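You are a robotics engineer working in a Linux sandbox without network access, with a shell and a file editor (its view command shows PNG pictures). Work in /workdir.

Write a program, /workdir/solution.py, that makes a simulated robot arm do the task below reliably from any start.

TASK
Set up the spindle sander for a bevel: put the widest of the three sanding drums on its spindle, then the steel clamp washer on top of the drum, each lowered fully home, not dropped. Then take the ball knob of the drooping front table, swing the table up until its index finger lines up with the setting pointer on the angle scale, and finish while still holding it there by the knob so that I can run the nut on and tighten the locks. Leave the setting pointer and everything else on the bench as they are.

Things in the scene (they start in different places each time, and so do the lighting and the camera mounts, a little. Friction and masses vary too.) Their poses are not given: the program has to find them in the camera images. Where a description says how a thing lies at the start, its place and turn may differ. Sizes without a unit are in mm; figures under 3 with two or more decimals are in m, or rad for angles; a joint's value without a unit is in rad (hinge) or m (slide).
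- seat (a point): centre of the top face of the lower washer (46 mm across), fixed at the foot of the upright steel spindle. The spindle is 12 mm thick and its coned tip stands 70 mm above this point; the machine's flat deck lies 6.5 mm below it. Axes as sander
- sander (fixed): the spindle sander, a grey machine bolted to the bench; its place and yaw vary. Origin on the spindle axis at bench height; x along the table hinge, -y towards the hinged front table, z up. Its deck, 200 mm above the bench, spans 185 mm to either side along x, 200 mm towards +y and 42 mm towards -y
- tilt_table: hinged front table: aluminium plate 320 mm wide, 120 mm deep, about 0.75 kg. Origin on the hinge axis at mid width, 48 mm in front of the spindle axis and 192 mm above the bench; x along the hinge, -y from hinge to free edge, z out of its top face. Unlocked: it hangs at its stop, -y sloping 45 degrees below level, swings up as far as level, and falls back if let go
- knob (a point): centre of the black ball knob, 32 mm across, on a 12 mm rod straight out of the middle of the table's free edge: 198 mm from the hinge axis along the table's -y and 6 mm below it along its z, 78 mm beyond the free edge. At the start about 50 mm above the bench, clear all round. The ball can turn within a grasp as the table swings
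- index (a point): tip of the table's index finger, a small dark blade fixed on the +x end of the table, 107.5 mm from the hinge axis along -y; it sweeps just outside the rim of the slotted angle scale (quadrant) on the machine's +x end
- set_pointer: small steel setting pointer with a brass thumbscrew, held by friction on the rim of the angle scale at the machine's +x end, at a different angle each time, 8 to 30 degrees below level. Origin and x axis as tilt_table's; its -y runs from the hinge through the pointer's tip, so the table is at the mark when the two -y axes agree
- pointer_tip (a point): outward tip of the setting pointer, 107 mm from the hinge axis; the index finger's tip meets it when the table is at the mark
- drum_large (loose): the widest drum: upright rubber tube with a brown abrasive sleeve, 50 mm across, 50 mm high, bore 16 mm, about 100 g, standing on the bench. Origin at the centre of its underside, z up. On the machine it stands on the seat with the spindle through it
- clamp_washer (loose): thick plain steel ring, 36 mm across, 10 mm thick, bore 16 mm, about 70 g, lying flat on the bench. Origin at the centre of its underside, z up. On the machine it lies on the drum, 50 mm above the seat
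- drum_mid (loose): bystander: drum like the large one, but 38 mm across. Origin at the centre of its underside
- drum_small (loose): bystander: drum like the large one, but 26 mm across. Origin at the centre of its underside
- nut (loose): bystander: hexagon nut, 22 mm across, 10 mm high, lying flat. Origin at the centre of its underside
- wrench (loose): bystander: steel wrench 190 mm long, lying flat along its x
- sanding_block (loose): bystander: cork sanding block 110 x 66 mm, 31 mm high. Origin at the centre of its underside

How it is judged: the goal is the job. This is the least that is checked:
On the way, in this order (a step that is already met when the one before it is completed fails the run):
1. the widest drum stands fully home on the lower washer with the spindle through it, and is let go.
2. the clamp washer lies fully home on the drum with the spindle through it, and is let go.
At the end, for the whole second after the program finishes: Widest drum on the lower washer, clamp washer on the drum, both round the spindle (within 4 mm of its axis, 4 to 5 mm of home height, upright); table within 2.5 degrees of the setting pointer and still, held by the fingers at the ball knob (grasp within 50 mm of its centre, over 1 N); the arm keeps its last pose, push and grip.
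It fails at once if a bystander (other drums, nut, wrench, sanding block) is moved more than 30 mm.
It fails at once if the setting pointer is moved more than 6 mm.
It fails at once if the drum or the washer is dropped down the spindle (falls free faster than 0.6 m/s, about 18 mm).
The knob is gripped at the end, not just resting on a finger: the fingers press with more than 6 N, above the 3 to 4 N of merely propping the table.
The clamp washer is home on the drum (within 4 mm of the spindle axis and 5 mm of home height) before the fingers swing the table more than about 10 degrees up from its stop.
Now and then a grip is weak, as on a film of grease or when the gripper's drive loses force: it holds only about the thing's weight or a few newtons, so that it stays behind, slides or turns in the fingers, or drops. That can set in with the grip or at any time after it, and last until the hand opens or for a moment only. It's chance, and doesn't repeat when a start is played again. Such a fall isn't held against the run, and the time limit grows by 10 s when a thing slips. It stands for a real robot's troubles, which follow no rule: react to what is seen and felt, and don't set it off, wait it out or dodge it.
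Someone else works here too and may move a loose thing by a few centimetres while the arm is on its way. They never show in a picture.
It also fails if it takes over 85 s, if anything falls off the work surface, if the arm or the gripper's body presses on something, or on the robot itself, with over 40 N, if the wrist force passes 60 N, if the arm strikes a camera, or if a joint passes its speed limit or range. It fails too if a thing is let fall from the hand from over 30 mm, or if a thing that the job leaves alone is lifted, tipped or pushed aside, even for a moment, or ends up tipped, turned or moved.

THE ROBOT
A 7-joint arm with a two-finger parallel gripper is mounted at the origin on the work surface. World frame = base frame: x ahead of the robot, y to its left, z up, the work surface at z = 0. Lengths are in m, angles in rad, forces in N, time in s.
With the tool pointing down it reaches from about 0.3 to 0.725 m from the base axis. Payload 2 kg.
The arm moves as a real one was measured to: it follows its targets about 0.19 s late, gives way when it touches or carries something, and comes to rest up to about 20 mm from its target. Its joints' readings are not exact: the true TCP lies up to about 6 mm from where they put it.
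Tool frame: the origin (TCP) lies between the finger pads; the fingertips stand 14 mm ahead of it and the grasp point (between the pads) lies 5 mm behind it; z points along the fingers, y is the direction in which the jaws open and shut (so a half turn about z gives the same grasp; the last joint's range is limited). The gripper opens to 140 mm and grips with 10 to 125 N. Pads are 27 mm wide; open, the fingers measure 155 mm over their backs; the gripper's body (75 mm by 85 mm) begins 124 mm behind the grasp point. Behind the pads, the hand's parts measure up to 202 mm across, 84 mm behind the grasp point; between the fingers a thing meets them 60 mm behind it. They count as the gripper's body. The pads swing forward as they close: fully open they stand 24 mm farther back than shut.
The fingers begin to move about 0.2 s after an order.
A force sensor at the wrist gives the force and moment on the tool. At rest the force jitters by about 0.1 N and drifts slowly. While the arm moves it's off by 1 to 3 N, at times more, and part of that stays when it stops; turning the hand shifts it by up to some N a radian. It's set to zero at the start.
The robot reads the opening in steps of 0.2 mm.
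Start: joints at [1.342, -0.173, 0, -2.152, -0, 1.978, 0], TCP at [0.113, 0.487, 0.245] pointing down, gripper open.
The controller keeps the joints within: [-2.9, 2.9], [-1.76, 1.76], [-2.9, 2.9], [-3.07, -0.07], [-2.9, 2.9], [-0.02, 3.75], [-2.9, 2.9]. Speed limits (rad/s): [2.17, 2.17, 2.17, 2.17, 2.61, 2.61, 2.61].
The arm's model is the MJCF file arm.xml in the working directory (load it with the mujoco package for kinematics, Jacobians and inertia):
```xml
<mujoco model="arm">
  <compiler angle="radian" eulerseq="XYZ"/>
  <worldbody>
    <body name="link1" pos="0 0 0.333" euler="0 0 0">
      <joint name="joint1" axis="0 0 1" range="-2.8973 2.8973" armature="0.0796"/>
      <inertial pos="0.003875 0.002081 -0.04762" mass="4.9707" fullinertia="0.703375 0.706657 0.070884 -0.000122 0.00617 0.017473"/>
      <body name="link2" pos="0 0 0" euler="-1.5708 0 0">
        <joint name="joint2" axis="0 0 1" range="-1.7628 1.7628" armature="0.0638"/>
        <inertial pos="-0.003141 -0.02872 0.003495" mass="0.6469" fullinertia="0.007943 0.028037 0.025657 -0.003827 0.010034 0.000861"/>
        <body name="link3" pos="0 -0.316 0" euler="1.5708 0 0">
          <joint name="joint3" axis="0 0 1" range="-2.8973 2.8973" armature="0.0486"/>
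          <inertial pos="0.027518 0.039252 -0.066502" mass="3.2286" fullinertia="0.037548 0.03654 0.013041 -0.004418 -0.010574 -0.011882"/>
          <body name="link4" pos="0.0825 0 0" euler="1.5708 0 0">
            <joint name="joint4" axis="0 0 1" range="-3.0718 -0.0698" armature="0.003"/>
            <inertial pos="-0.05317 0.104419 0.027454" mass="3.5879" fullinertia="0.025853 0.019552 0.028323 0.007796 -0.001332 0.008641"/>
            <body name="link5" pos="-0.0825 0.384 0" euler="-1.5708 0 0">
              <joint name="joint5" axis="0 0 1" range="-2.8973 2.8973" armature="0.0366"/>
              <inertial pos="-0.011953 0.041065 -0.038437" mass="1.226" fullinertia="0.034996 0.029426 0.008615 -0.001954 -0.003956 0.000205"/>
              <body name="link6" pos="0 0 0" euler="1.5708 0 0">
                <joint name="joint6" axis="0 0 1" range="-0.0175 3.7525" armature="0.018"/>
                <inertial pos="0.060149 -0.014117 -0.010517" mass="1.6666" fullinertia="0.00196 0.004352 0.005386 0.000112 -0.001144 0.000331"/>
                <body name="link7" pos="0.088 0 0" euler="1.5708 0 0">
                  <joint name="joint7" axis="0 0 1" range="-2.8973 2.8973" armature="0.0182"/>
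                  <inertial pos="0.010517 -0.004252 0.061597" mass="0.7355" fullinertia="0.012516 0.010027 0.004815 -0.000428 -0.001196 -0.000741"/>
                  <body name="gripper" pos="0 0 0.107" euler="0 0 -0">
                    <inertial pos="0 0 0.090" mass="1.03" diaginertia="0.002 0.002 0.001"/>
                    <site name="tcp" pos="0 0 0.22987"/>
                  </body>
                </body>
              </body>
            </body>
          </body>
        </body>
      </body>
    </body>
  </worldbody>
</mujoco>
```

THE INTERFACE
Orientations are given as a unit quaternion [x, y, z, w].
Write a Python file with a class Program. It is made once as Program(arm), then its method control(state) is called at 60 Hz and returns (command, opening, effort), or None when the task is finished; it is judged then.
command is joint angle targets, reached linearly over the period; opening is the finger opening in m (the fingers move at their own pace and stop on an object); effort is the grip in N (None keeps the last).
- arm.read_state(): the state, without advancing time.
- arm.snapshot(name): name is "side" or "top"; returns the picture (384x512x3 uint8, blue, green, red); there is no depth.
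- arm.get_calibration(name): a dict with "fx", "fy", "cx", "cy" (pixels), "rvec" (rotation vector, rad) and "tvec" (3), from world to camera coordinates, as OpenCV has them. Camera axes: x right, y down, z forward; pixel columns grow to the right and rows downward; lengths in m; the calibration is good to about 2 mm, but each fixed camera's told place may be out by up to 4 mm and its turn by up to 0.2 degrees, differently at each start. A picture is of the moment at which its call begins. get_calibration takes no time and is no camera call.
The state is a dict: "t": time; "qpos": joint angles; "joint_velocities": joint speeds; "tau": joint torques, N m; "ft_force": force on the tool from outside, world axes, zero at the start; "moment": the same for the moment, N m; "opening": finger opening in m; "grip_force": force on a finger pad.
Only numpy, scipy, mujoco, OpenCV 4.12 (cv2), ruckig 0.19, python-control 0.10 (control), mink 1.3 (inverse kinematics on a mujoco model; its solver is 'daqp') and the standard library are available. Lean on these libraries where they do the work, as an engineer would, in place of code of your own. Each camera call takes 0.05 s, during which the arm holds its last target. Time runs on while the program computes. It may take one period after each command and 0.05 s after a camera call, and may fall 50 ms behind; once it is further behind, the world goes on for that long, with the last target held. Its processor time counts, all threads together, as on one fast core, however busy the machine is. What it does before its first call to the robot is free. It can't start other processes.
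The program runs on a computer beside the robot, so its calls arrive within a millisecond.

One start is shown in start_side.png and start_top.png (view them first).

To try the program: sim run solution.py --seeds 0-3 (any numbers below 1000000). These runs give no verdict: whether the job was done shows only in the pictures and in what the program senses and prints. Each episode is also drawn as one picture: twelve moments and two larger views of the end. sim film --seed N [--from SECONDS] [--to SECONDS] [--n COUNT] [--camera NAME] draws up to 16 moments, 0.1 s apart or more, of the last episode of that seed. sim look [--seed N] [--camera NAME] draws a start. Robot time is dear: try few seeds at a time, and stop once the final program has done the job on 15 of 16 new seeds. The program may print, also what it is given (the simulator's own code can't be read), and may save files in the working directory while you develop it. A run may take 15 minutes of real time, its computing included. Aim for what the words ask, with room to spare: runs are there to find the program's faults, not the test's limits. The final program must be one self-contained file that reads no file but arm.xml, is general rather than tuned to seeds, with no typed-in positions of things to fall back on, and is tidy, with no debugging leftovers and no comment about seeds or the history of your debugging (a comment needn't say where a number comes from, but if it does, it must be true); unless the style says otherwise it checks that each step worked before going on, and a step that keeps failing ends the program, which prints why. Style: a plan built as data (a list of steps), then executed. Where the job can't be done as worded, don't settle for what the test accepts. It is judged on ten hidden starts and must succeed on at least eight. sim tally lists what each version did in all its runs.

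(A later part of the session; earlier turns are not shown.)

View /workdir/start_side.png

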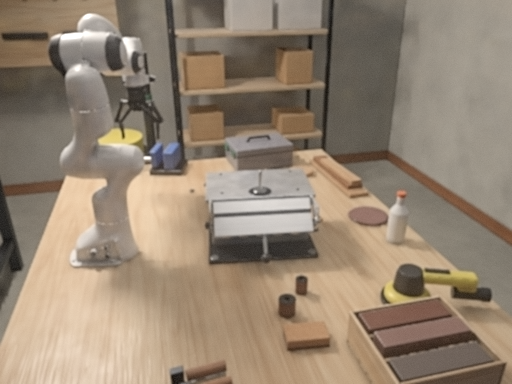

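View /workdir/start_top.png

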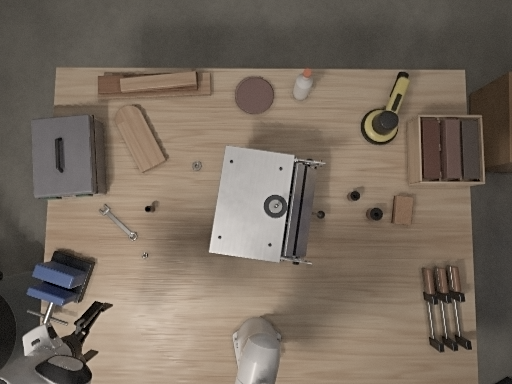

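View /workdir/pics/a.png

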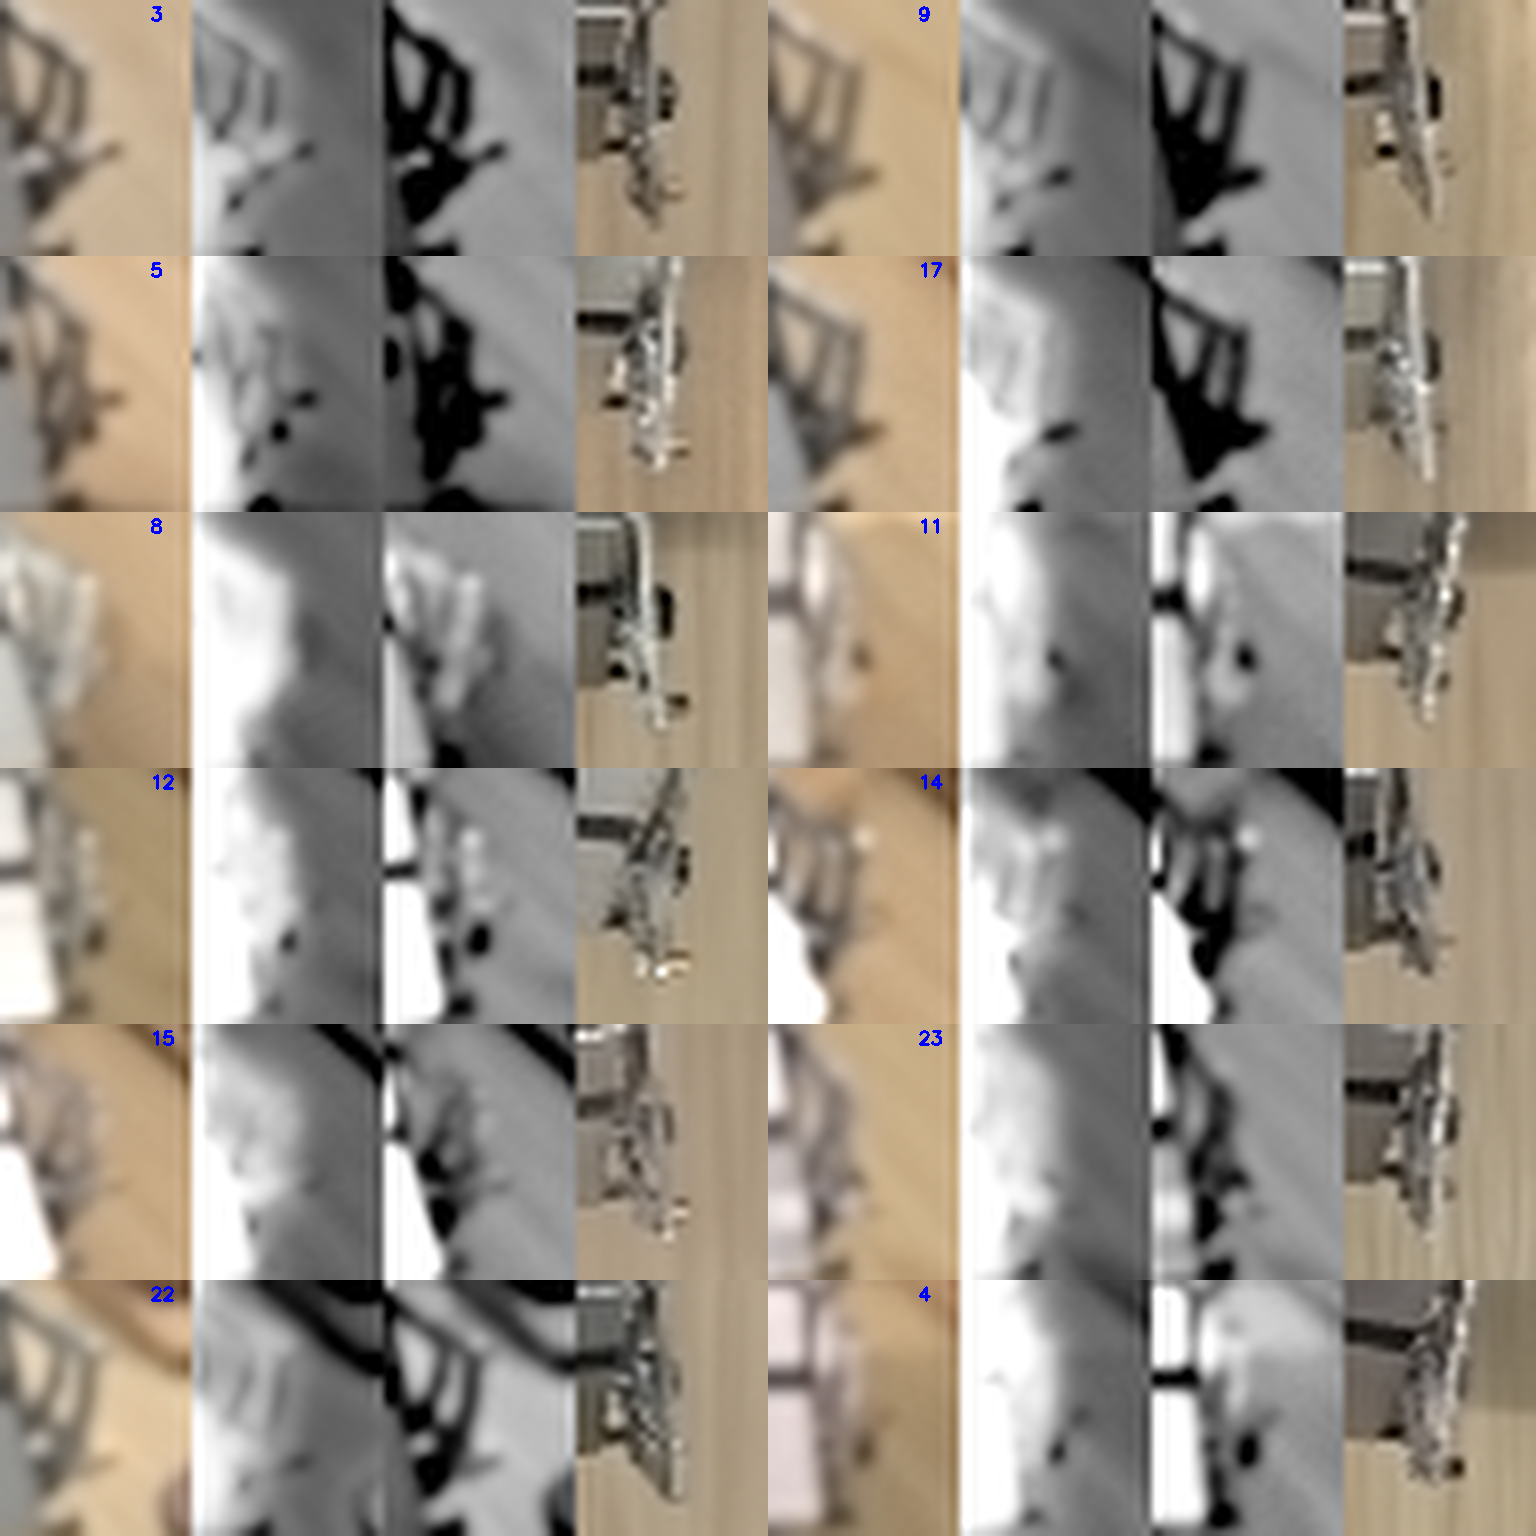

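```bash
cd /workdir; cat > t1.py <<'E'
import numpy as np, pickle, mujoco
from scipy.spatial.transform import Rotation as Ro
m=mujoco.MjModel.from_xml_path('arm.xml');d=mujoco.MjData(m)
def fk(q):
    d.qpos[:]=q;mujoco.mj_kinematics(m,d);mujoco.mj_comPos(m,d);J=np.zeros((6,7));mujoco.mj_jacSite(m,d,J[:3],J[3:],0)
    return d.site_xpos[0].copy(),d.site_xmat[0].reshape(3,3).copy(),J
def ik(q,p,R):
    q=q.copy()
    for _ in range(4):
        a,B,J=fk(q);e=np.r_[p-a,Ro.from_matrix(R@B.T).as_rotvec()];q+=J.T@np.linalg.solve(J@J.T+1e-5*np.eye(6),e)
    return q
class Program:
    def __init__(s,arm): s.arm=arm;s.log=[];s.g=s.run();s.op=.14;s.ims=[]
    def control(s,st):
        s.st=st
        q=next(s.g,None)
        if q is None:
            pickle.dump((s.log,s.ims,{n:s.arm.get_calibration(n) for n in('side','top')}),open('data/t1.pk','wb'));return None
        s.log.append(dict(st,cmd=q.copy(),op=s.op));return q,s.op,40
    def mv(s,dp,T,W=1.,dy=0):
        p0,R0,_=fk(s.q)
        for i in range(1,int(T*60)+1):
            u=i/int(T*60);u=u**3*(10-15*u+6*u*u);s.q=ik(s.q,p0+u*np.array(dp),Ro.from_rotvec([0,0,dy*u]).as_matrix()@R0);yield s.q
        for i in range(int(W*60)): yield s.q
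    def snap(s): s.ims.append((s.st['qpos'],s.st['opening'],s.arm.snapshot('side'),s.arm.snapshot('top')))
    def run(s):
        s.q=s.st['qpos'].copy()
        yield from s.mv([0,0,.15],1,.5)
        yield from s.mv([.35,-.15,0],1.5);s.snap()
        yield from s.mv([0,-.33,0],1.5);s.snap()
        s.op=.05
        for dp in([.003,0,0],[.003,0,0],[-.006,0,0],[0,.003,0],[0,.003,0],[0,-.006,0],[0,0,-.003],[0,0,-.003],[0,0,.006]): yield from s.mv(dp,.2,.5)
        s.snap();s.op=0
        yield from s.mv([.02,0,0],2,.2);yield from s.mv([-.02,0,0],2,.2);s.snap()
        yield from s.mv([0,0,-.06],2,.5);yield from s.mv([0,0,.06],1,.5)
        yield from s.mv([0,0,0],1.2,1,1.57);s.snap()
E
sim run t1.py --seeds 8 --film; ls pics; python -c "import torch" ; python -c "import matplotlib, sklearn"; pip list 2>/dev/null
```

```text
seed 8: ran (25.2 s)
  peaks (forces smoothed over 0.04 s; joint_speed as a share of its limit): {'wrist_N': 2.2, 'joint_speed': 0.81}
seed 8 drawn, picture: /workdir/pics/film_29_8.png
1 run
a.png
b.png
c.png
film_29_8.png
look_1.png
Traceback (most recent call last):
  File "<string>", line 1, in <module>
    import torch
ModuleNotFoundError: No module named 'torch'
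Traceback (most recent call last):
  File "<string>", line 1, in <module>
    import matplotlib, sklearn
ModuleNotFoundError: No module named 'sklearn'
```

View /workdir/pics/film_29_8.png

```bash
cd /workdir; cat > a1.py <<'E'
from t1 import *
import matplotlib;matplotlib.use('Agg');import matplotlib.pyplot as P
L,ims,cal=pickle.load(open('data/t1.pk','rb'))
g=lambda k:np.array([l[k] for l in L]);t=g('t');q=g('qpos');c=g('cmd')
p=np.array([fk(x)[0] for x in q]);pc=np.array([fk(x)[0] for x in c])
f,a=P.subplots(7,1,figsize=(16,17))
a[0].plot(t,(p-pc)*1e3);a[0].set_ylim(-25,25);a[1].plot(t,(q-c)*1e3);a[1].set_ylim(-30,30);a[1].legend(range(1,8))
i=np.searchsorted(t,6.5)
a[2].plot(t,(p-p[i])*1e3);a[2].set_prop_cycle(None);a[2].plot(t,(pc-pc[i])*1e3,':');a[2].set_ylim(-12,22)
a[3].plot(t,g('ft_force'));a[4].plot(t,g('moment'));a[5].plot(t,g('opening'));a[5].plot(t,g('op'));a[5].plot(t,g('grip_force')/1e3);a[6].plot(t,g('tau')-g('tau')[i]);a[6].set_ylim(-3,3)
for x in a:x.grid()
P.tight_layout();P.savefig('pics/a.png',dpi=90)
import cv2
cv2.imwrite('pics/b.png',np.vstack([np.hstack(i[2:]) for i in ims[:2]+ims[3:]]))
E
python a1.py
```

View /workdir/pics/a.png

View /workdir/pics/b.png

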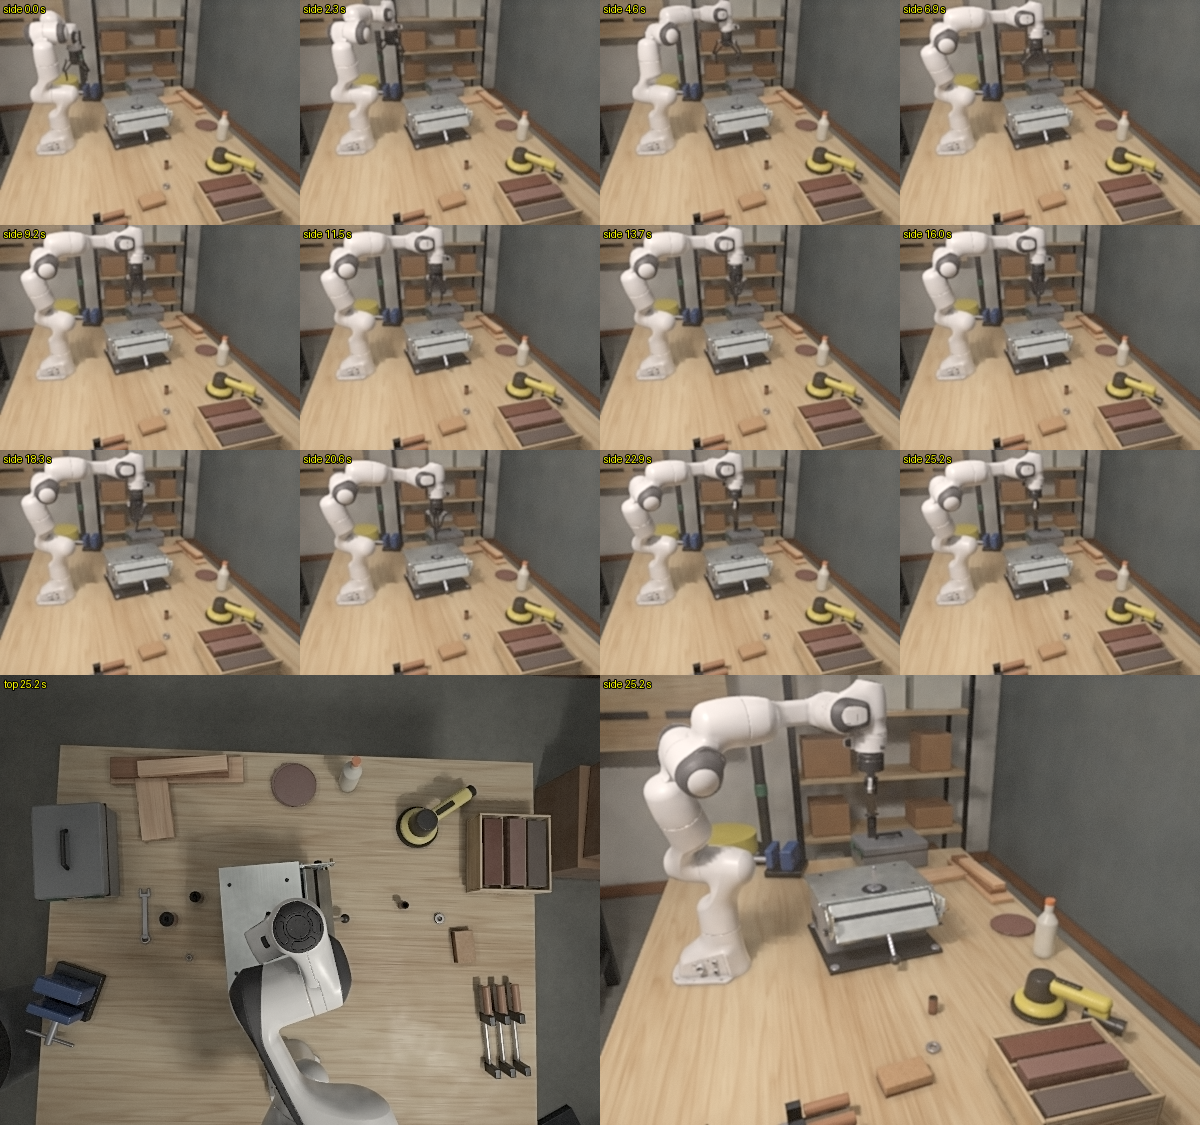

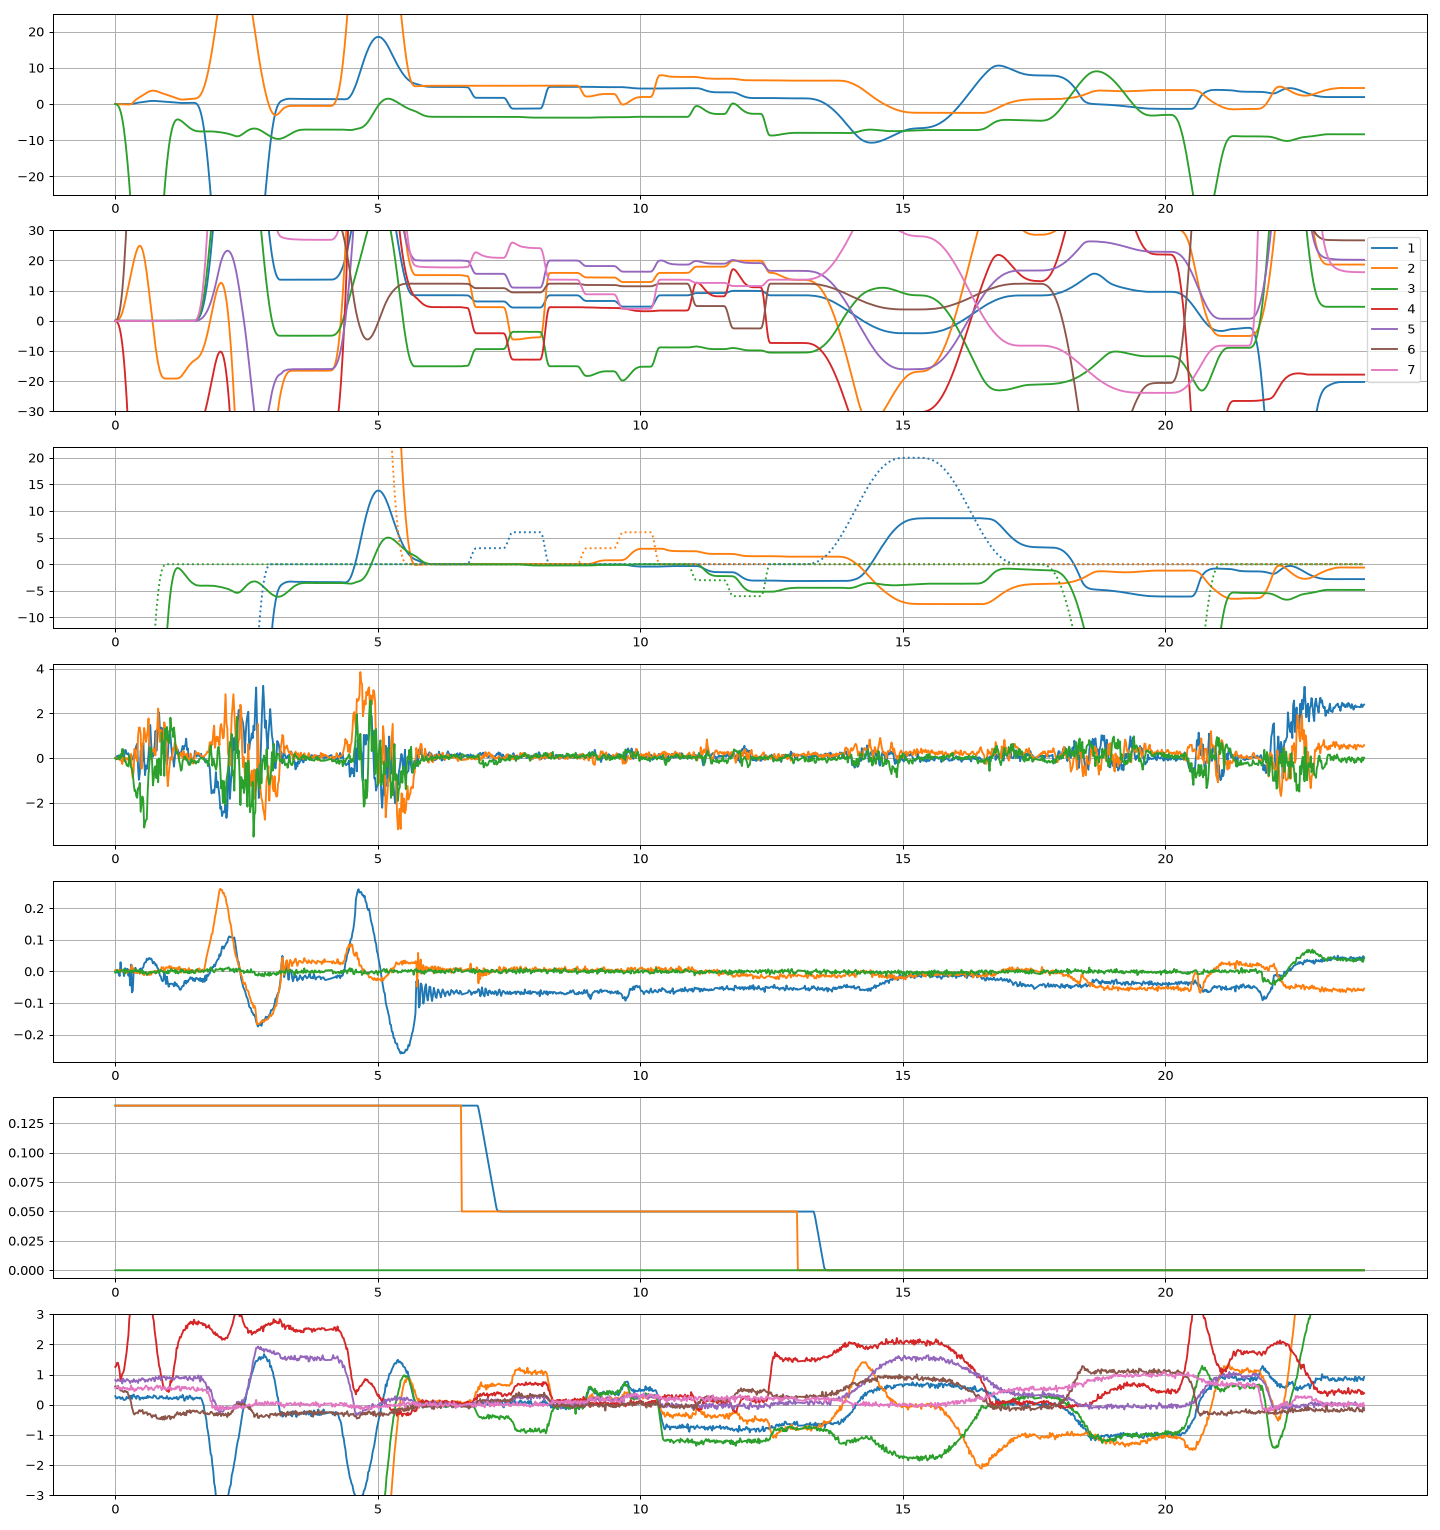

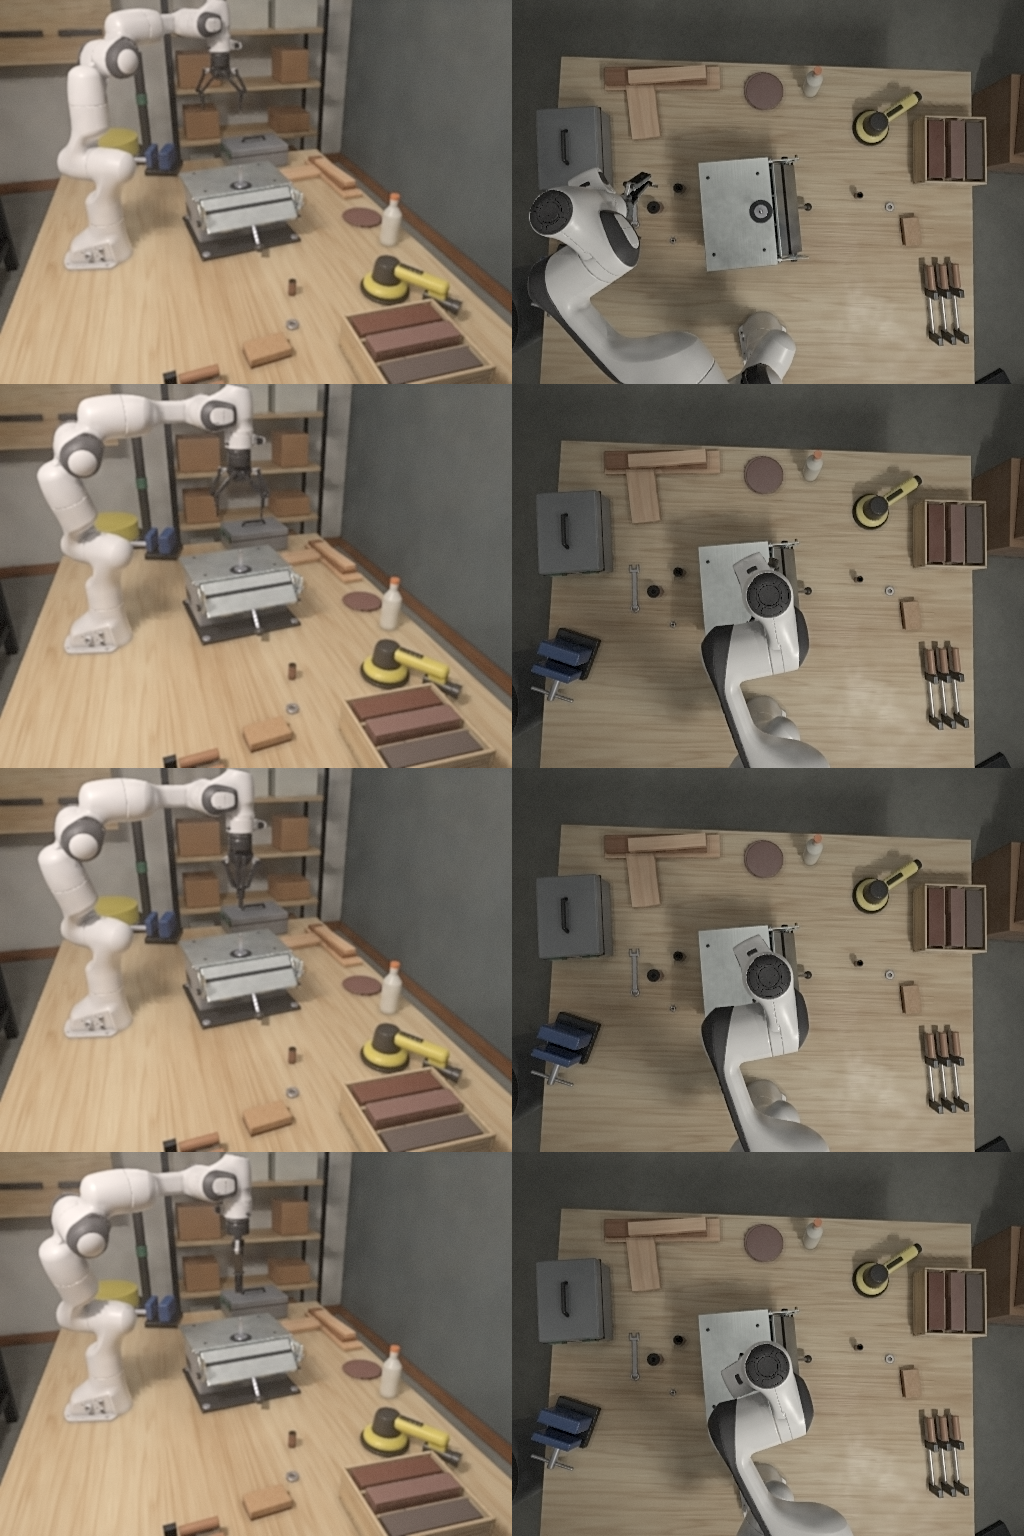

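```bash
cd /workdir; cat > a2.py <<'E'
from t1 import *
from scipy.signal import savgol_filter as sg
import matplotlib;matplotlib.use('Agg');import matplotlib.pyplot as P
np.set_printoptions(precision=3,suppress=True,linewidth=150)
L,ims,cal=pickle.load(open('data/t1.pk','rb'))
g=lambda k:np.array([l[k] for l in L]);t=g('t');q=g('qpos');c=g('cmd');v=g('joint_velocities');tau=g('tau')
print('q noise',q[380:390].std(0)*1e3,'v noise',v[380:390].std(0), 'dt',np.unique(np.diff(t).round(4)))
vs=sg(q,7,3,deriv=1,delta=1/60,axis=0);acc=sg(q,11,3,deriv=2,delta=1/60,axis=0)
G=[];I=[];Js=[]
for a,b,e in zip(q,vs,acc):
    Js.append(fk(a)[2]);d.qvel[:]=b;mujoco.mj_forward(m,d);G.append(d.qfrc_bias.copy());r=np.zeros(7);mujoco.mj_mulM(m,d,r,e);I.append(r)
G=np.array(G);I=np.array(I);Js=np.array(Js);y=tau-G
def feats(e):
    F=[np.einsum('nki,nkj,nj->ni',Js[:,s],Js[:,s],e) for s in(slice(0,3),slice(3,6))]
    return F+[e*np.eye(7)[i] for i in range(7)]
for dl in(0,1,1.5,2,2.5,3,4,5):
    cd=np.stack([np.interp(t-dl/60,t,c[:,i]) for i in range(7)],1)
    A=np.stack([f.ravel() for f in feats(cd-q)+feats(-vs)+[0*q+np.eye(7)[i] for i in range(7)]],1)
    x=np.linalg.lstsq(A,y.ravel(),rcond=None)[0];print(dl,np.std(A@x-y.ravel()),x[:9],x[9:18],x[18:])
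f,a=P.subplots(7,2,figsize=(16,17),width_ratios=[3,1])
for i in range(7): a[i,0].plot(t,y[:,i]-I[:,i]);a[i,0].plot(t,np.clip(vs[:,i]*10,-1,1));a[i,1].plot(np.arcsinh(vs[:,i]*100),y[:,i]-I[:,i],'.',ms=2)
P.tight_layout();P.savefig('pics/a.png',dpi=80)
E
python a2.py
```

View /workdir/pics/a.png

```text
q noise [0.007 0.006 0.006 0.006 0.006 0.004 0.006] v noise [0.001 0.001 0.001 0.001 0.001 0.001 0.001] dt [0.017 0.017 0.117]
0 0.3183480771988012 [155.017   7.148  34.452  37.937  53.285  18.337  29.796  18.802   4.571] [23.257  1.635  7.937  7.692 11.012  4.813  6.227  2.926  0.692] [ 0.018 -0.648  0.218  0.708  0.053  0.057 -0.128]
1 0.2955059074169009 [175.908   8.118  37.75   40.41   56.961  19.734  29.817  19.656   6.108] [24.362  1.708  8.271  7.924 10.953  5.22   5.777  2.9    0.942] [ 0.04  -0.584  0.181  0.657  0.073  0.073 -0.105]
1.5 0.2854298919245625 [186.862   8.606  39.312  41.635  58.726  20.383  29.698  20.012   6.947] [24.763  1.733  8.37   8.002 10.855  5.394  5.502  2.855  1.062] [ 0.051 -0.551  0.164  0.631  0.082  0.08  -0.092]
2 0.276508201533813 [198.549   9.095  40.873  42.868  60.507  20.978  29.482  20.331   7.857] [25.125  1.75   8.445  8.064 10.729  5.555  5.199  2.797  1.182] [ 0.063 -0.517  0.146  0.604  0.091  0.087 -0.08 ]
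2.5 0.26969128804616865 [209.993   9.539  42.264  44.061  62.161  21.511  29.224  20.605   8.74 ] [25.271  1.749  8.45   8.087 10.542  5.681  4.875  2.717  1.283] [ 0.074 -0.483  0.13   0.578  0.099  0.093 -0.068]
3 0.26521343200792397 [221.883   9.942  43.6    45.247  63.803  21.96   28.901  20.856   9.643] [25.319  1.735  8.422  8.09  10.323  5.786  4.531  2.627  1.373] [ 0.086 -0.449  0.114  0.552  0.106  0.1   -0.056]
4 0.2656053154577743 [244.255  10.507  45.707  47.446  66.713  22.581  28.233  21.299  11.202] [24.7    1.646  8.178  7.978  9.728  5.884  3.819  2.408  1.47 ] [ 0.108 -0.385  0.089  0.505  0.118  0.113 -0.038]
5 0.2795141123261633 [263.559  10.708  47.054  49.31   69.084  22.802  27.638  21.713  12.277] [23.073  1.485  7.717  7.7    8.945  5.832  3.107  2.154  1.447] [ 0.126 -0.331  0.071  0.468  0.126  0.125 -0.028]
```

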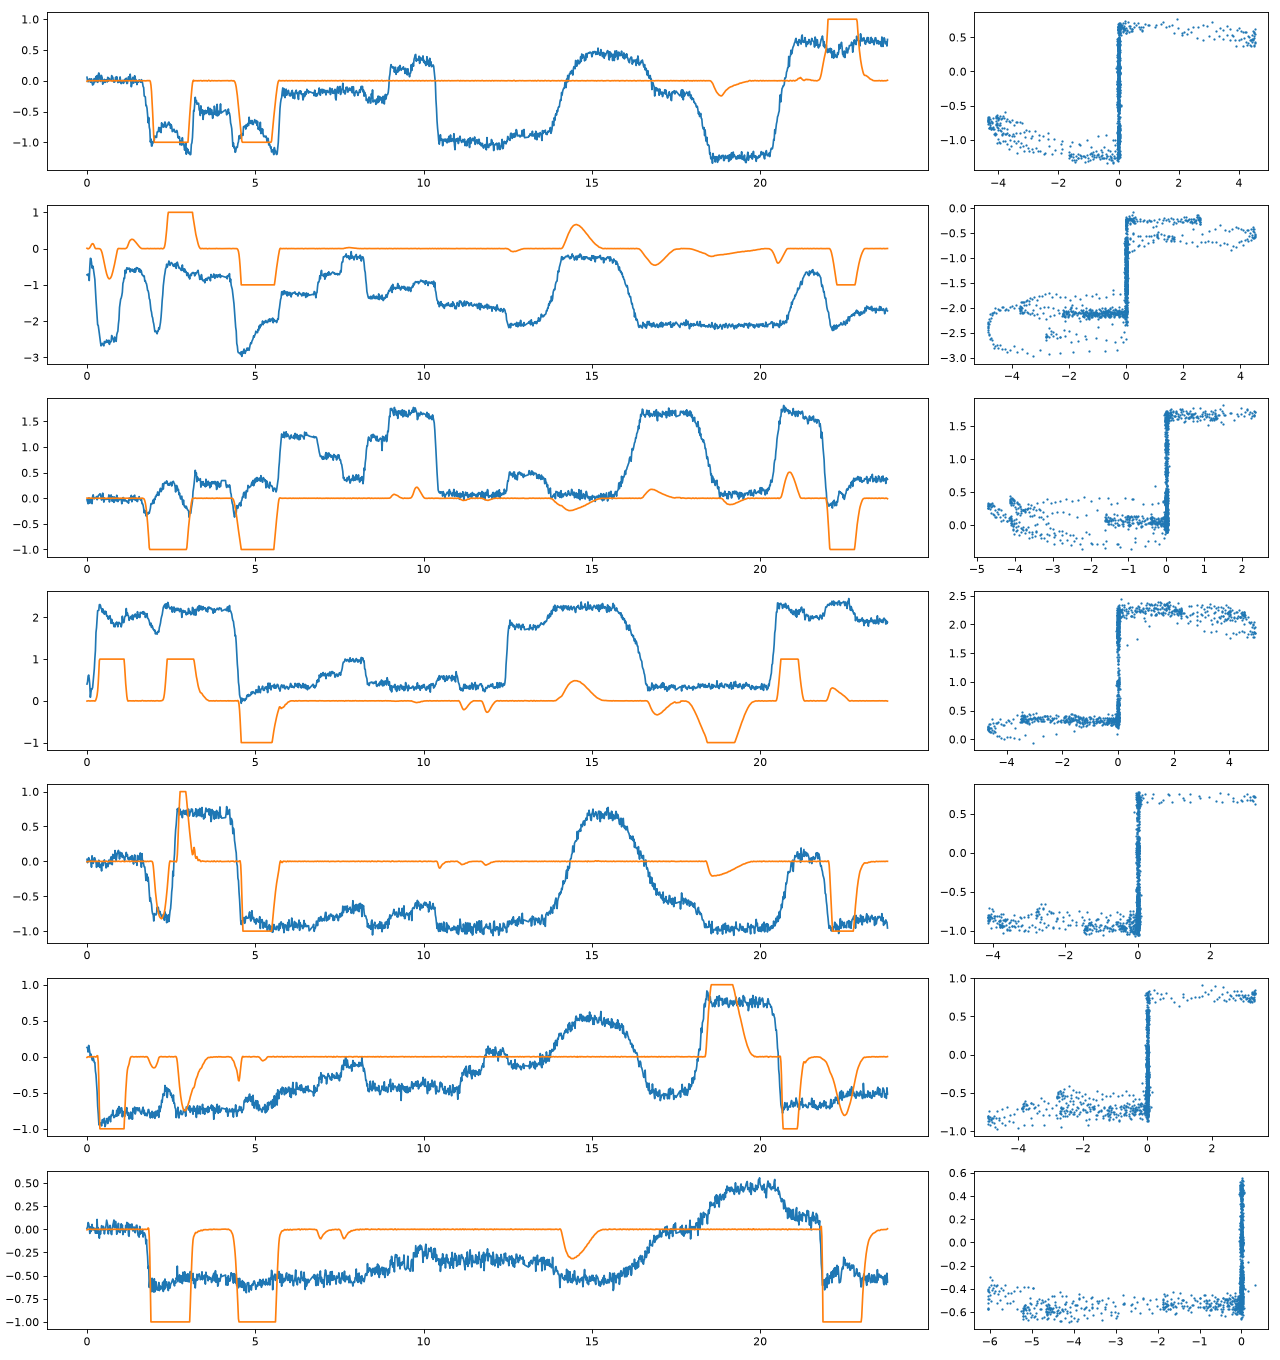

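```bash
cd /workdir; cat >> a2.py <<'E'
from scipy.ndimage import gaussian_filter1d as gf
hp=lambda a:gf(a,1.5,axis=0)-gf(a,10,axis=0)
print()
for lo,hi in((0,30),(6.2,13)):
 ok=(t>lo)&(t<hi)
 for dl in(0,1,1.5,2,2.5,3,4,5):
    cd=np.stack([np.interp(t-dl/60,t,c[:,i]) for i in range(7)],1)
    A=np.stack([hp(f)[ok].ravel() for f in feats(cd-q)+feats(-v)],1);Y=hp(y)[ok].ravel()
    x=np.linalg.lstsq(A,Y,rcond=None)[0];print(dl,np.std(A@x-Y).round(4),x[:9],x[9:18])
E
python a2.py | tail -17
```

```text

0 0.0681 [182.187   3.999  17.355  40.75   34.934   7.307   3.254  14.797   2.361] [22.74   1.257  4.489  6.118  8.604  2.657  1.127  1.799  0.064]
1 0.0632 [202.28    5.223  21.081  43.912  42.05    8.302   4.035  16.267   2.674] [24.078  1.399  5.     6.768  9.244  2.997  0.997  1.926  0.13 ]
1.5 0.0606 [213.472   5.981  23.282  45.656  46.112   8.916   4.37   17.079   2.891] [24.691  1.48   5.278  7.102  9.558  3.187  0.914  1.988  0.171]
2 0.058 [225.715   6.865  25.842  47.431  50.314   9.56    4.683  17.926   3.204] [25.337  1.573  5.595  7.447  9.851  3.391  0.813  2.049  0.225]
2.5 0.0554 [238.662   7.871  28.66   49.357  54.828  10.321   4.919  18.828   3.593] [25.869  1.67   5.913  7.792 10.111  3.606  0.701  2.105  0.287]
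3 0.0529 [252.787   9.044  31.944  51.312  59.298  11.121   5.103  19.755   4.154] [26.414  1.781  6.272  8.147 10.32   3.838  0.565  2.158  0.368]
4 0.049 [283.434  11.841  39.66   55.565  68.032  13.007   5.207  21.7     5.85 ] [27.15   2.014  7.003  8.857 10.503  4.331  0.25   2.238  0.58 ]
5 0.0477 [316.956  15.073  48.945  60.246  74.905  15.145   5.016  23.699   8.607] [27.337  2.221  7.696  9.562 10.235  4.841 -0.105  2.28   0.856]
0 0.0655 [137.915  35.329  33.394  21.893  30.111   8.436  11.053   9.647   3.261] [-56.058   8.692  -5.526 -20.292   4.92    7.572  -6.849  -3.164  -6.075]
1 0.0598 [174.296  26.387  44.978  29.467  40.248  12.23   14.713  12.089   4.835] [-46.944   7.775  -8.912 -18.984   5.418   7.427  -4.457  -5.746  -4.642]
1.5 0.0562 [194.394  22.12   50.586  33.412  45.759  14.151  16.81   13.289   5.754] [-40.897   7.198 -10.987 -17.926   5.778   7.288  -2.862  -7.332  -3.758]
2 0.0523 [211.573  18.822  54.812  36.584  50.35   15.697  18.677  14.202   6.622] [-34.471   6.605 -13.162 -16.685   6.194   7.118  -1.195  -8.951  -2.854]
2.5 0.0478 [231.956  15.639  59.17   40.073  55.583  17.268  20.944  15.153   7.658] [-26.866   5.933 -15.394 -15.045   6.661   6.839   0.857 -10.913  -1.849]
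3 0.0432 [248.912  13.62   61.947  42.621  59.632  18.348  22.893  15.751   8.591] [-19.147   5.278 -17.537 -13.222   7.154   6.507   2.933 -12.866  -0.886]
4 0.0339 [284.749  11.773  65.773  46.996  67.113  19.686  27.198  16.457  10.531] [ -2.347   3.97  -21.129  -8.563   8.116   5.463   7.692 -17.366   0.915]
5 0.0271 [315.426  14.208  66.202  49.241  71.683  19.382  31.17   16.044  12.025] [ 13.336   2.947 -22.983  -3.04    8.849   3.983  12.429 -21.808   2.056]
```

```bash
cd /workdir; cat >> a2.py <<'E'
print()
sh=lambda a,dl:np.stack([np.interp(t-dl/60,t,a[:,i]) for i in range(7)],1)
ok=(t>0)&(abs(t-4)>.3)&(abs(t-6.5)>.3)
for dq in(0,1,2,3):
 for dl in(4,5,6,7,8):
    A=np.stack([hp(f)[ok].ravel() for f in feats(sh(c,dl)-sh(q,dq))+feats(-sh(v,dq))],1);Y=hp(tau-sh(G,dq))[ok].ravel()
    x=np.linalg.lstsq(A,Y,rcond=None)[0];print(dq,dl,np.std(A@x-Y).round(4),x[:9].round(0),x[9:18].round(1))
f,a=P.subplots(4,1,figsize=(16,12));w=(t>7.9)&(t<8.7)|(t>10)&(t<10.7)
a[0].plot(tau[w,:4]-tau[w][0,:4],'.-');a[1].plot(c[w,:4]-c[w][0,:4],'.-');w=t<.6;a[2].plot(tau[w,:4]-tau[0,:4],'.-');a[3].plot(v[w,:4],'.-');a[3].plot(vs[w,:4],':');[x.grid() for x in a];P.savefig('pics/a.png',dpi=70)
E
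python a2.py | tail -20
```

View /workdir/pics/a.png

```text
0 4 0.0496 [284.  12.  40.  56.  68.  13.   6.  21.   6.] [27.2  2.   7.   8.9 10.5  4.4  0.3  2.2  0.6]
0 5 0.0483 [317.  15.  49.  61.  75.  16.   6.  23.   9.] [27.4  2.2  7.7  9.6 10.3  4.9 -0.   2.2  0.9]
0 6 0.0518 [352.  18.  58.  66.  78.  18.   5.  25.  12.] [26.8  2.3  8.1 10.3  9.4  5.4 -0.4  2.2  1.1]
0 7 0.0605 [385.  17.  65.  72.  77.  18.   6.  28.  13.] [25.3  1.9  7.9 10.8  8.2  5.6 -0.4  2.3  1. ]
0 8 0.0728 [416.  13.  66.  79.  73.  17.   9.  32.  11.] [22.9  1.3  6.9 11.2  6.7  5.5 -0.2  2.4  0.6]
1 4 0.0488 [255.   8.  32.  53.  59.  11.   6.  19.   5.] [29.1  1.5  6.2  9.9 10.7  4.1  0.7  2.3  0.5]
1 5 0.047 [285.  10.  39.  57.  67.  13.   6.  21.   7.] [29.7  1.7  6.9 10.6 10.8  4.6  0.4  2.4  0.8]
1 6 0.0488 [316.  13.  47.  62.  73.  15.   6.  23.  10.] [29.7  1.9  7.4 11.2 10.5  5.   0.   2.4  1. ]
1 7 0.0551 [348.  15.  56.  67.  75.  16.   5.  25.  13.] [29.   2.   7.8 11.8  9.6  5.4 -0.3  2.4  1.2]
1 8 0.0657 [378.  15.  62.  73.  72.  17.   6.  27.  14.] [27.4  1.7  7.5 12.3  8.2  5.6 -0.4  2.4  1.1]
2 4 0.0509 [228.   4.  25.  50.  49.   9.   5.  17.   5.] [30.2  1.1  5.6 10.7 10.4  3.8  0.8  2.3  0.6]
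2 5 0.0491 [252.   6.  31.  53.  57.  10.   6.  19.   6.] [31.1  1.3  6.1 11.4 10.8  4.2  0.6  2.4  0.7]
2 6 0.0501 [280.   8.  37.  57.  64.  12.   6.  20.   8.] [31.6  1.4  6.6 12.  10.8  4.6  0.3  2.5  0.9]
2 7 0.0545 [309.  10.  45.  62.  69.  13.   5.  22.  10.] [31.5  1.6  7.1 12.6 10.3  5.  -0.   2.5  1.1]
2 8 0.0625 [338.  12.  52.  66.  69.  15.   5.  23.  13.] [30.7  1.6  7.3 13.1  9.4  5.4 -0.3  2.5  1.2]
3 4 0.0553 [201.   2.  21.  46.  39.   7.   4.  15.   5.] [30.8  0.7  5.  11.4  9.7  3.4  0.8  2.3  0.6]
3 5 0.054 [222.   3.  24.  49.  46.   8.   4.  16.   6.] [31.8  0.8  5.4 12.  10.2  3.8  0.6  2.4  0.7]
3 6 0.0547 [245.   4.  29.  53.  53.   9.   5.  18.   7.] [32.6  0.9  5.9 12.6 10.5  4.2  0.4  2.4  0.9]
3 7 0.0578 [271.   5.  35.  57.  59.  10.   5.  19.   8.] [33.   1.   6.3 13.2 10.4  4.5  0.1  2.5  1. ]
3 8 0.0637 [297.   7.  41.  61.  62.  11.   5.  20.  10.] [32.9  1.1  6.6 13.7  9.9  4.9 -0.2  2.5  1.2]
```

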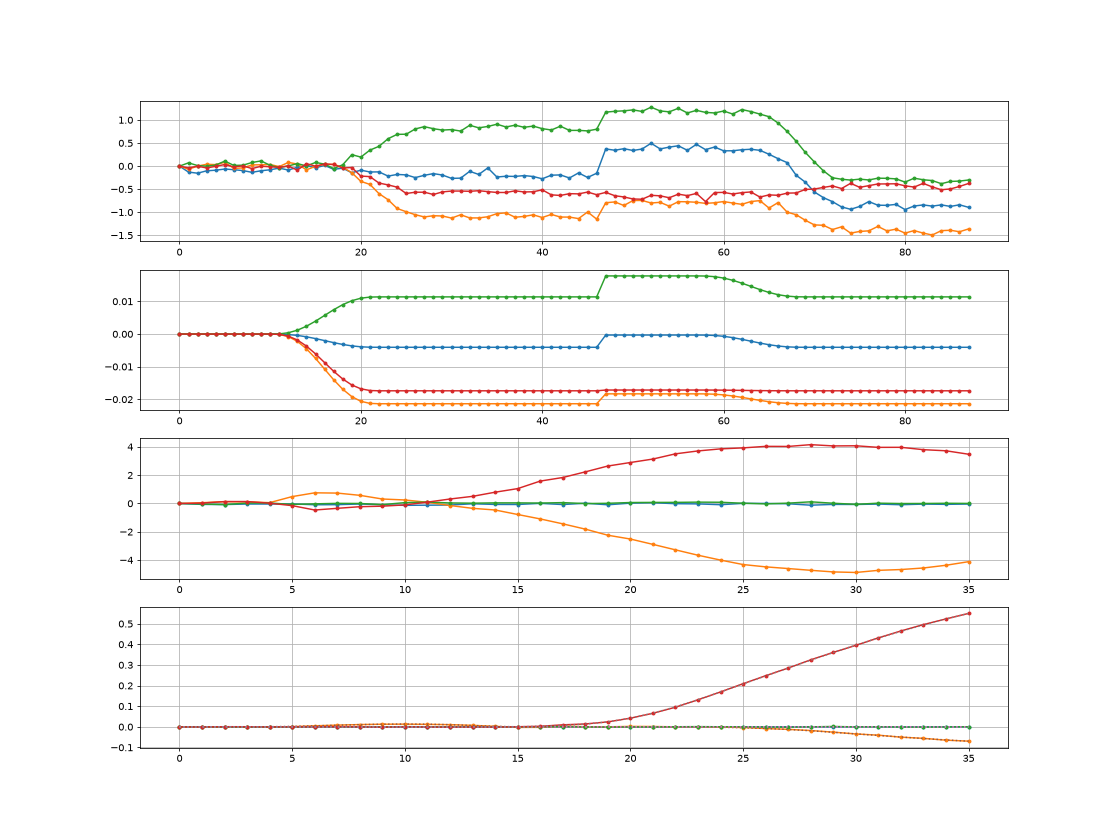

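```bash
cd /workdir; cat >> a2.py <<'E'
print()
J0=Js.copy();Z=np.array([fk(a)[1][:,2] for a in q])
for off in(0,.1,.23,.337):
 Js=J0.copy();Js[:,:3]+=np.cross(J0[:,3:],(-off*Z)[:,:,None],axis=1)
 for dl in(4,4.5,5,5.5,6):
    A=np.stack([hp(f)[ok].ravel() for f in feats(sh(c,dl)-q)+feats(-v)],1);Y=hp(tau-G)[ok].ravel()
    x=np.linalg.lstsq(A,Y,rcond=None)[0];print(off,dl,np.std(A@x-Y).round(4),x[:9].round(0),x[9:18].round(1))
E
python a2.py | tail -20
```

```text
0 4 0.0496 [284.  12.  40.  56.  68.  13.   6.  21.   6.] [27.2  2.   7.   8.9 10.5  4.4  0.3  2.2  0.6]
0 4.5 0.0485 [300.  13.  44.  58.  72.  14.   6.  22.   7.] [27.3  2.1  7.3  9.3 10.5  4.6  0.2  2.2  0.7]
0 5 0.0483 [317.  15.  49.  61.  75.  16.   6.  23.   9.] [27.4  2.2  7.7  9.6 10.3  4.9 -0.   2.2  0.9]
0 5.5 0.0493 [334.  16.  54.  63.  77.  17.   5.  24.  10.] [27.1  2.3  7.9  9.9  9.9  5.1 -0.2  2.2  1. ]
0 6 0.0518 [352.  18.  58.  66.  78.  18.   5.  25.  12.] [26.8  2.3  8.1 10.3  9.4  5.4 -0.4  2.2  1.1]
0.1 4 0.0394 [314.  13.  33.  45.  59.  15.  16.  22.   5.] [31.4  2.1  5.7  7.7  9.1  4.5  1.5  2.3  0.5]
0.1 4.5 0.0372 [333.  15.  37.  47.  62.  17.  17.  23.   6.] [31.7  2.2  6.   8.   8.9  4.7  1.3  2.4  0.6]
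0.1 5 0.0361 [354.  17.  41.  48.  64.  18.  17.  24.   8.] [32.   2.4  6.3  8.2  8.7  5.   1.2  2.4  0.8]
0.1 5.5 0.0365 [375.  18.  45.  50.  66.  19.  17.  26.   9.] [31.9  2.4  6.5  8.5  8.3  5.3  1.   2.4  0.9]
0.1 6 0.0389 [397.  20.  49.  52.  66.  20.  17.  27.  11.] [31.8  2.4  6.6  8.8  7.7  5.5  0.8  2.4  1. ]
0.23 4 0.0319 [326.  11.  30.  32.  50.  21.  33.  22.   6.] [33.8  1.8  4.9  6.2  7.4  5.   3.3  2.4  0.7]
0.23 4.5 0.0285 [347.  13.  33.  32.  52.  23.  34.  23.   7.] [34.3  2.   5.1  6.4  7.2  5.3  3.2  2.4  0.8]
0.23 5 0.0261 [370.  15.  36.  32.  54.  25.  34.  25.   9.] [34.8  2.1  5.3  6.6  6.9  5.6  3.1  2.5  1. ]
0.23 5.5 0.0258 [393.  16.  39.  33.  54.  27.  35.  26.  10.] [34.9  2.1  5.4  6.8  6.5  5.9  3.   2.5  1.1]
0.23 6 0.0279 [418.  18.  42.  33.  53.  28.  36.  27.  12.] [35.   2.1  5.4  7.   5.9  6.2  2.8  2.5  1.2]
0.337 4 0.0357 [309.   8.  33.  23.  47.  28.  45.  21.   8.] [32.4  1.3  5.2  5.5  6.8  5.7  4.6  2.3  1. ]
0.337 4.5 0.033 [329.   9.  36.  23.  49.  30.  47.  22.  10.] [32.8  1.3  5.4  5.7  6.6  6.   4.6  2.3  1.2]
0.337 5 0.0311 [350.  10.  39.  23.  51.  33.  48.  23.  11.] [33.3  1.4  5.5  5.9  6.3  6.4  4.5  2.3  1.3]
0.337 5.5 0.031 [372.  10.  42.  23.  52.  35.  49.  24.  13.] [33.4  1.4  5.6  6.1  5.9  6.7  4.4  2.3  1.4]
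0.337 6 0.0329 [395.  11.  45.  23.  51.  37.  50.  26.  14.] [33.5  1.3  5.5  6.3  5.3  7.   4.3  2.3  1.5]
```

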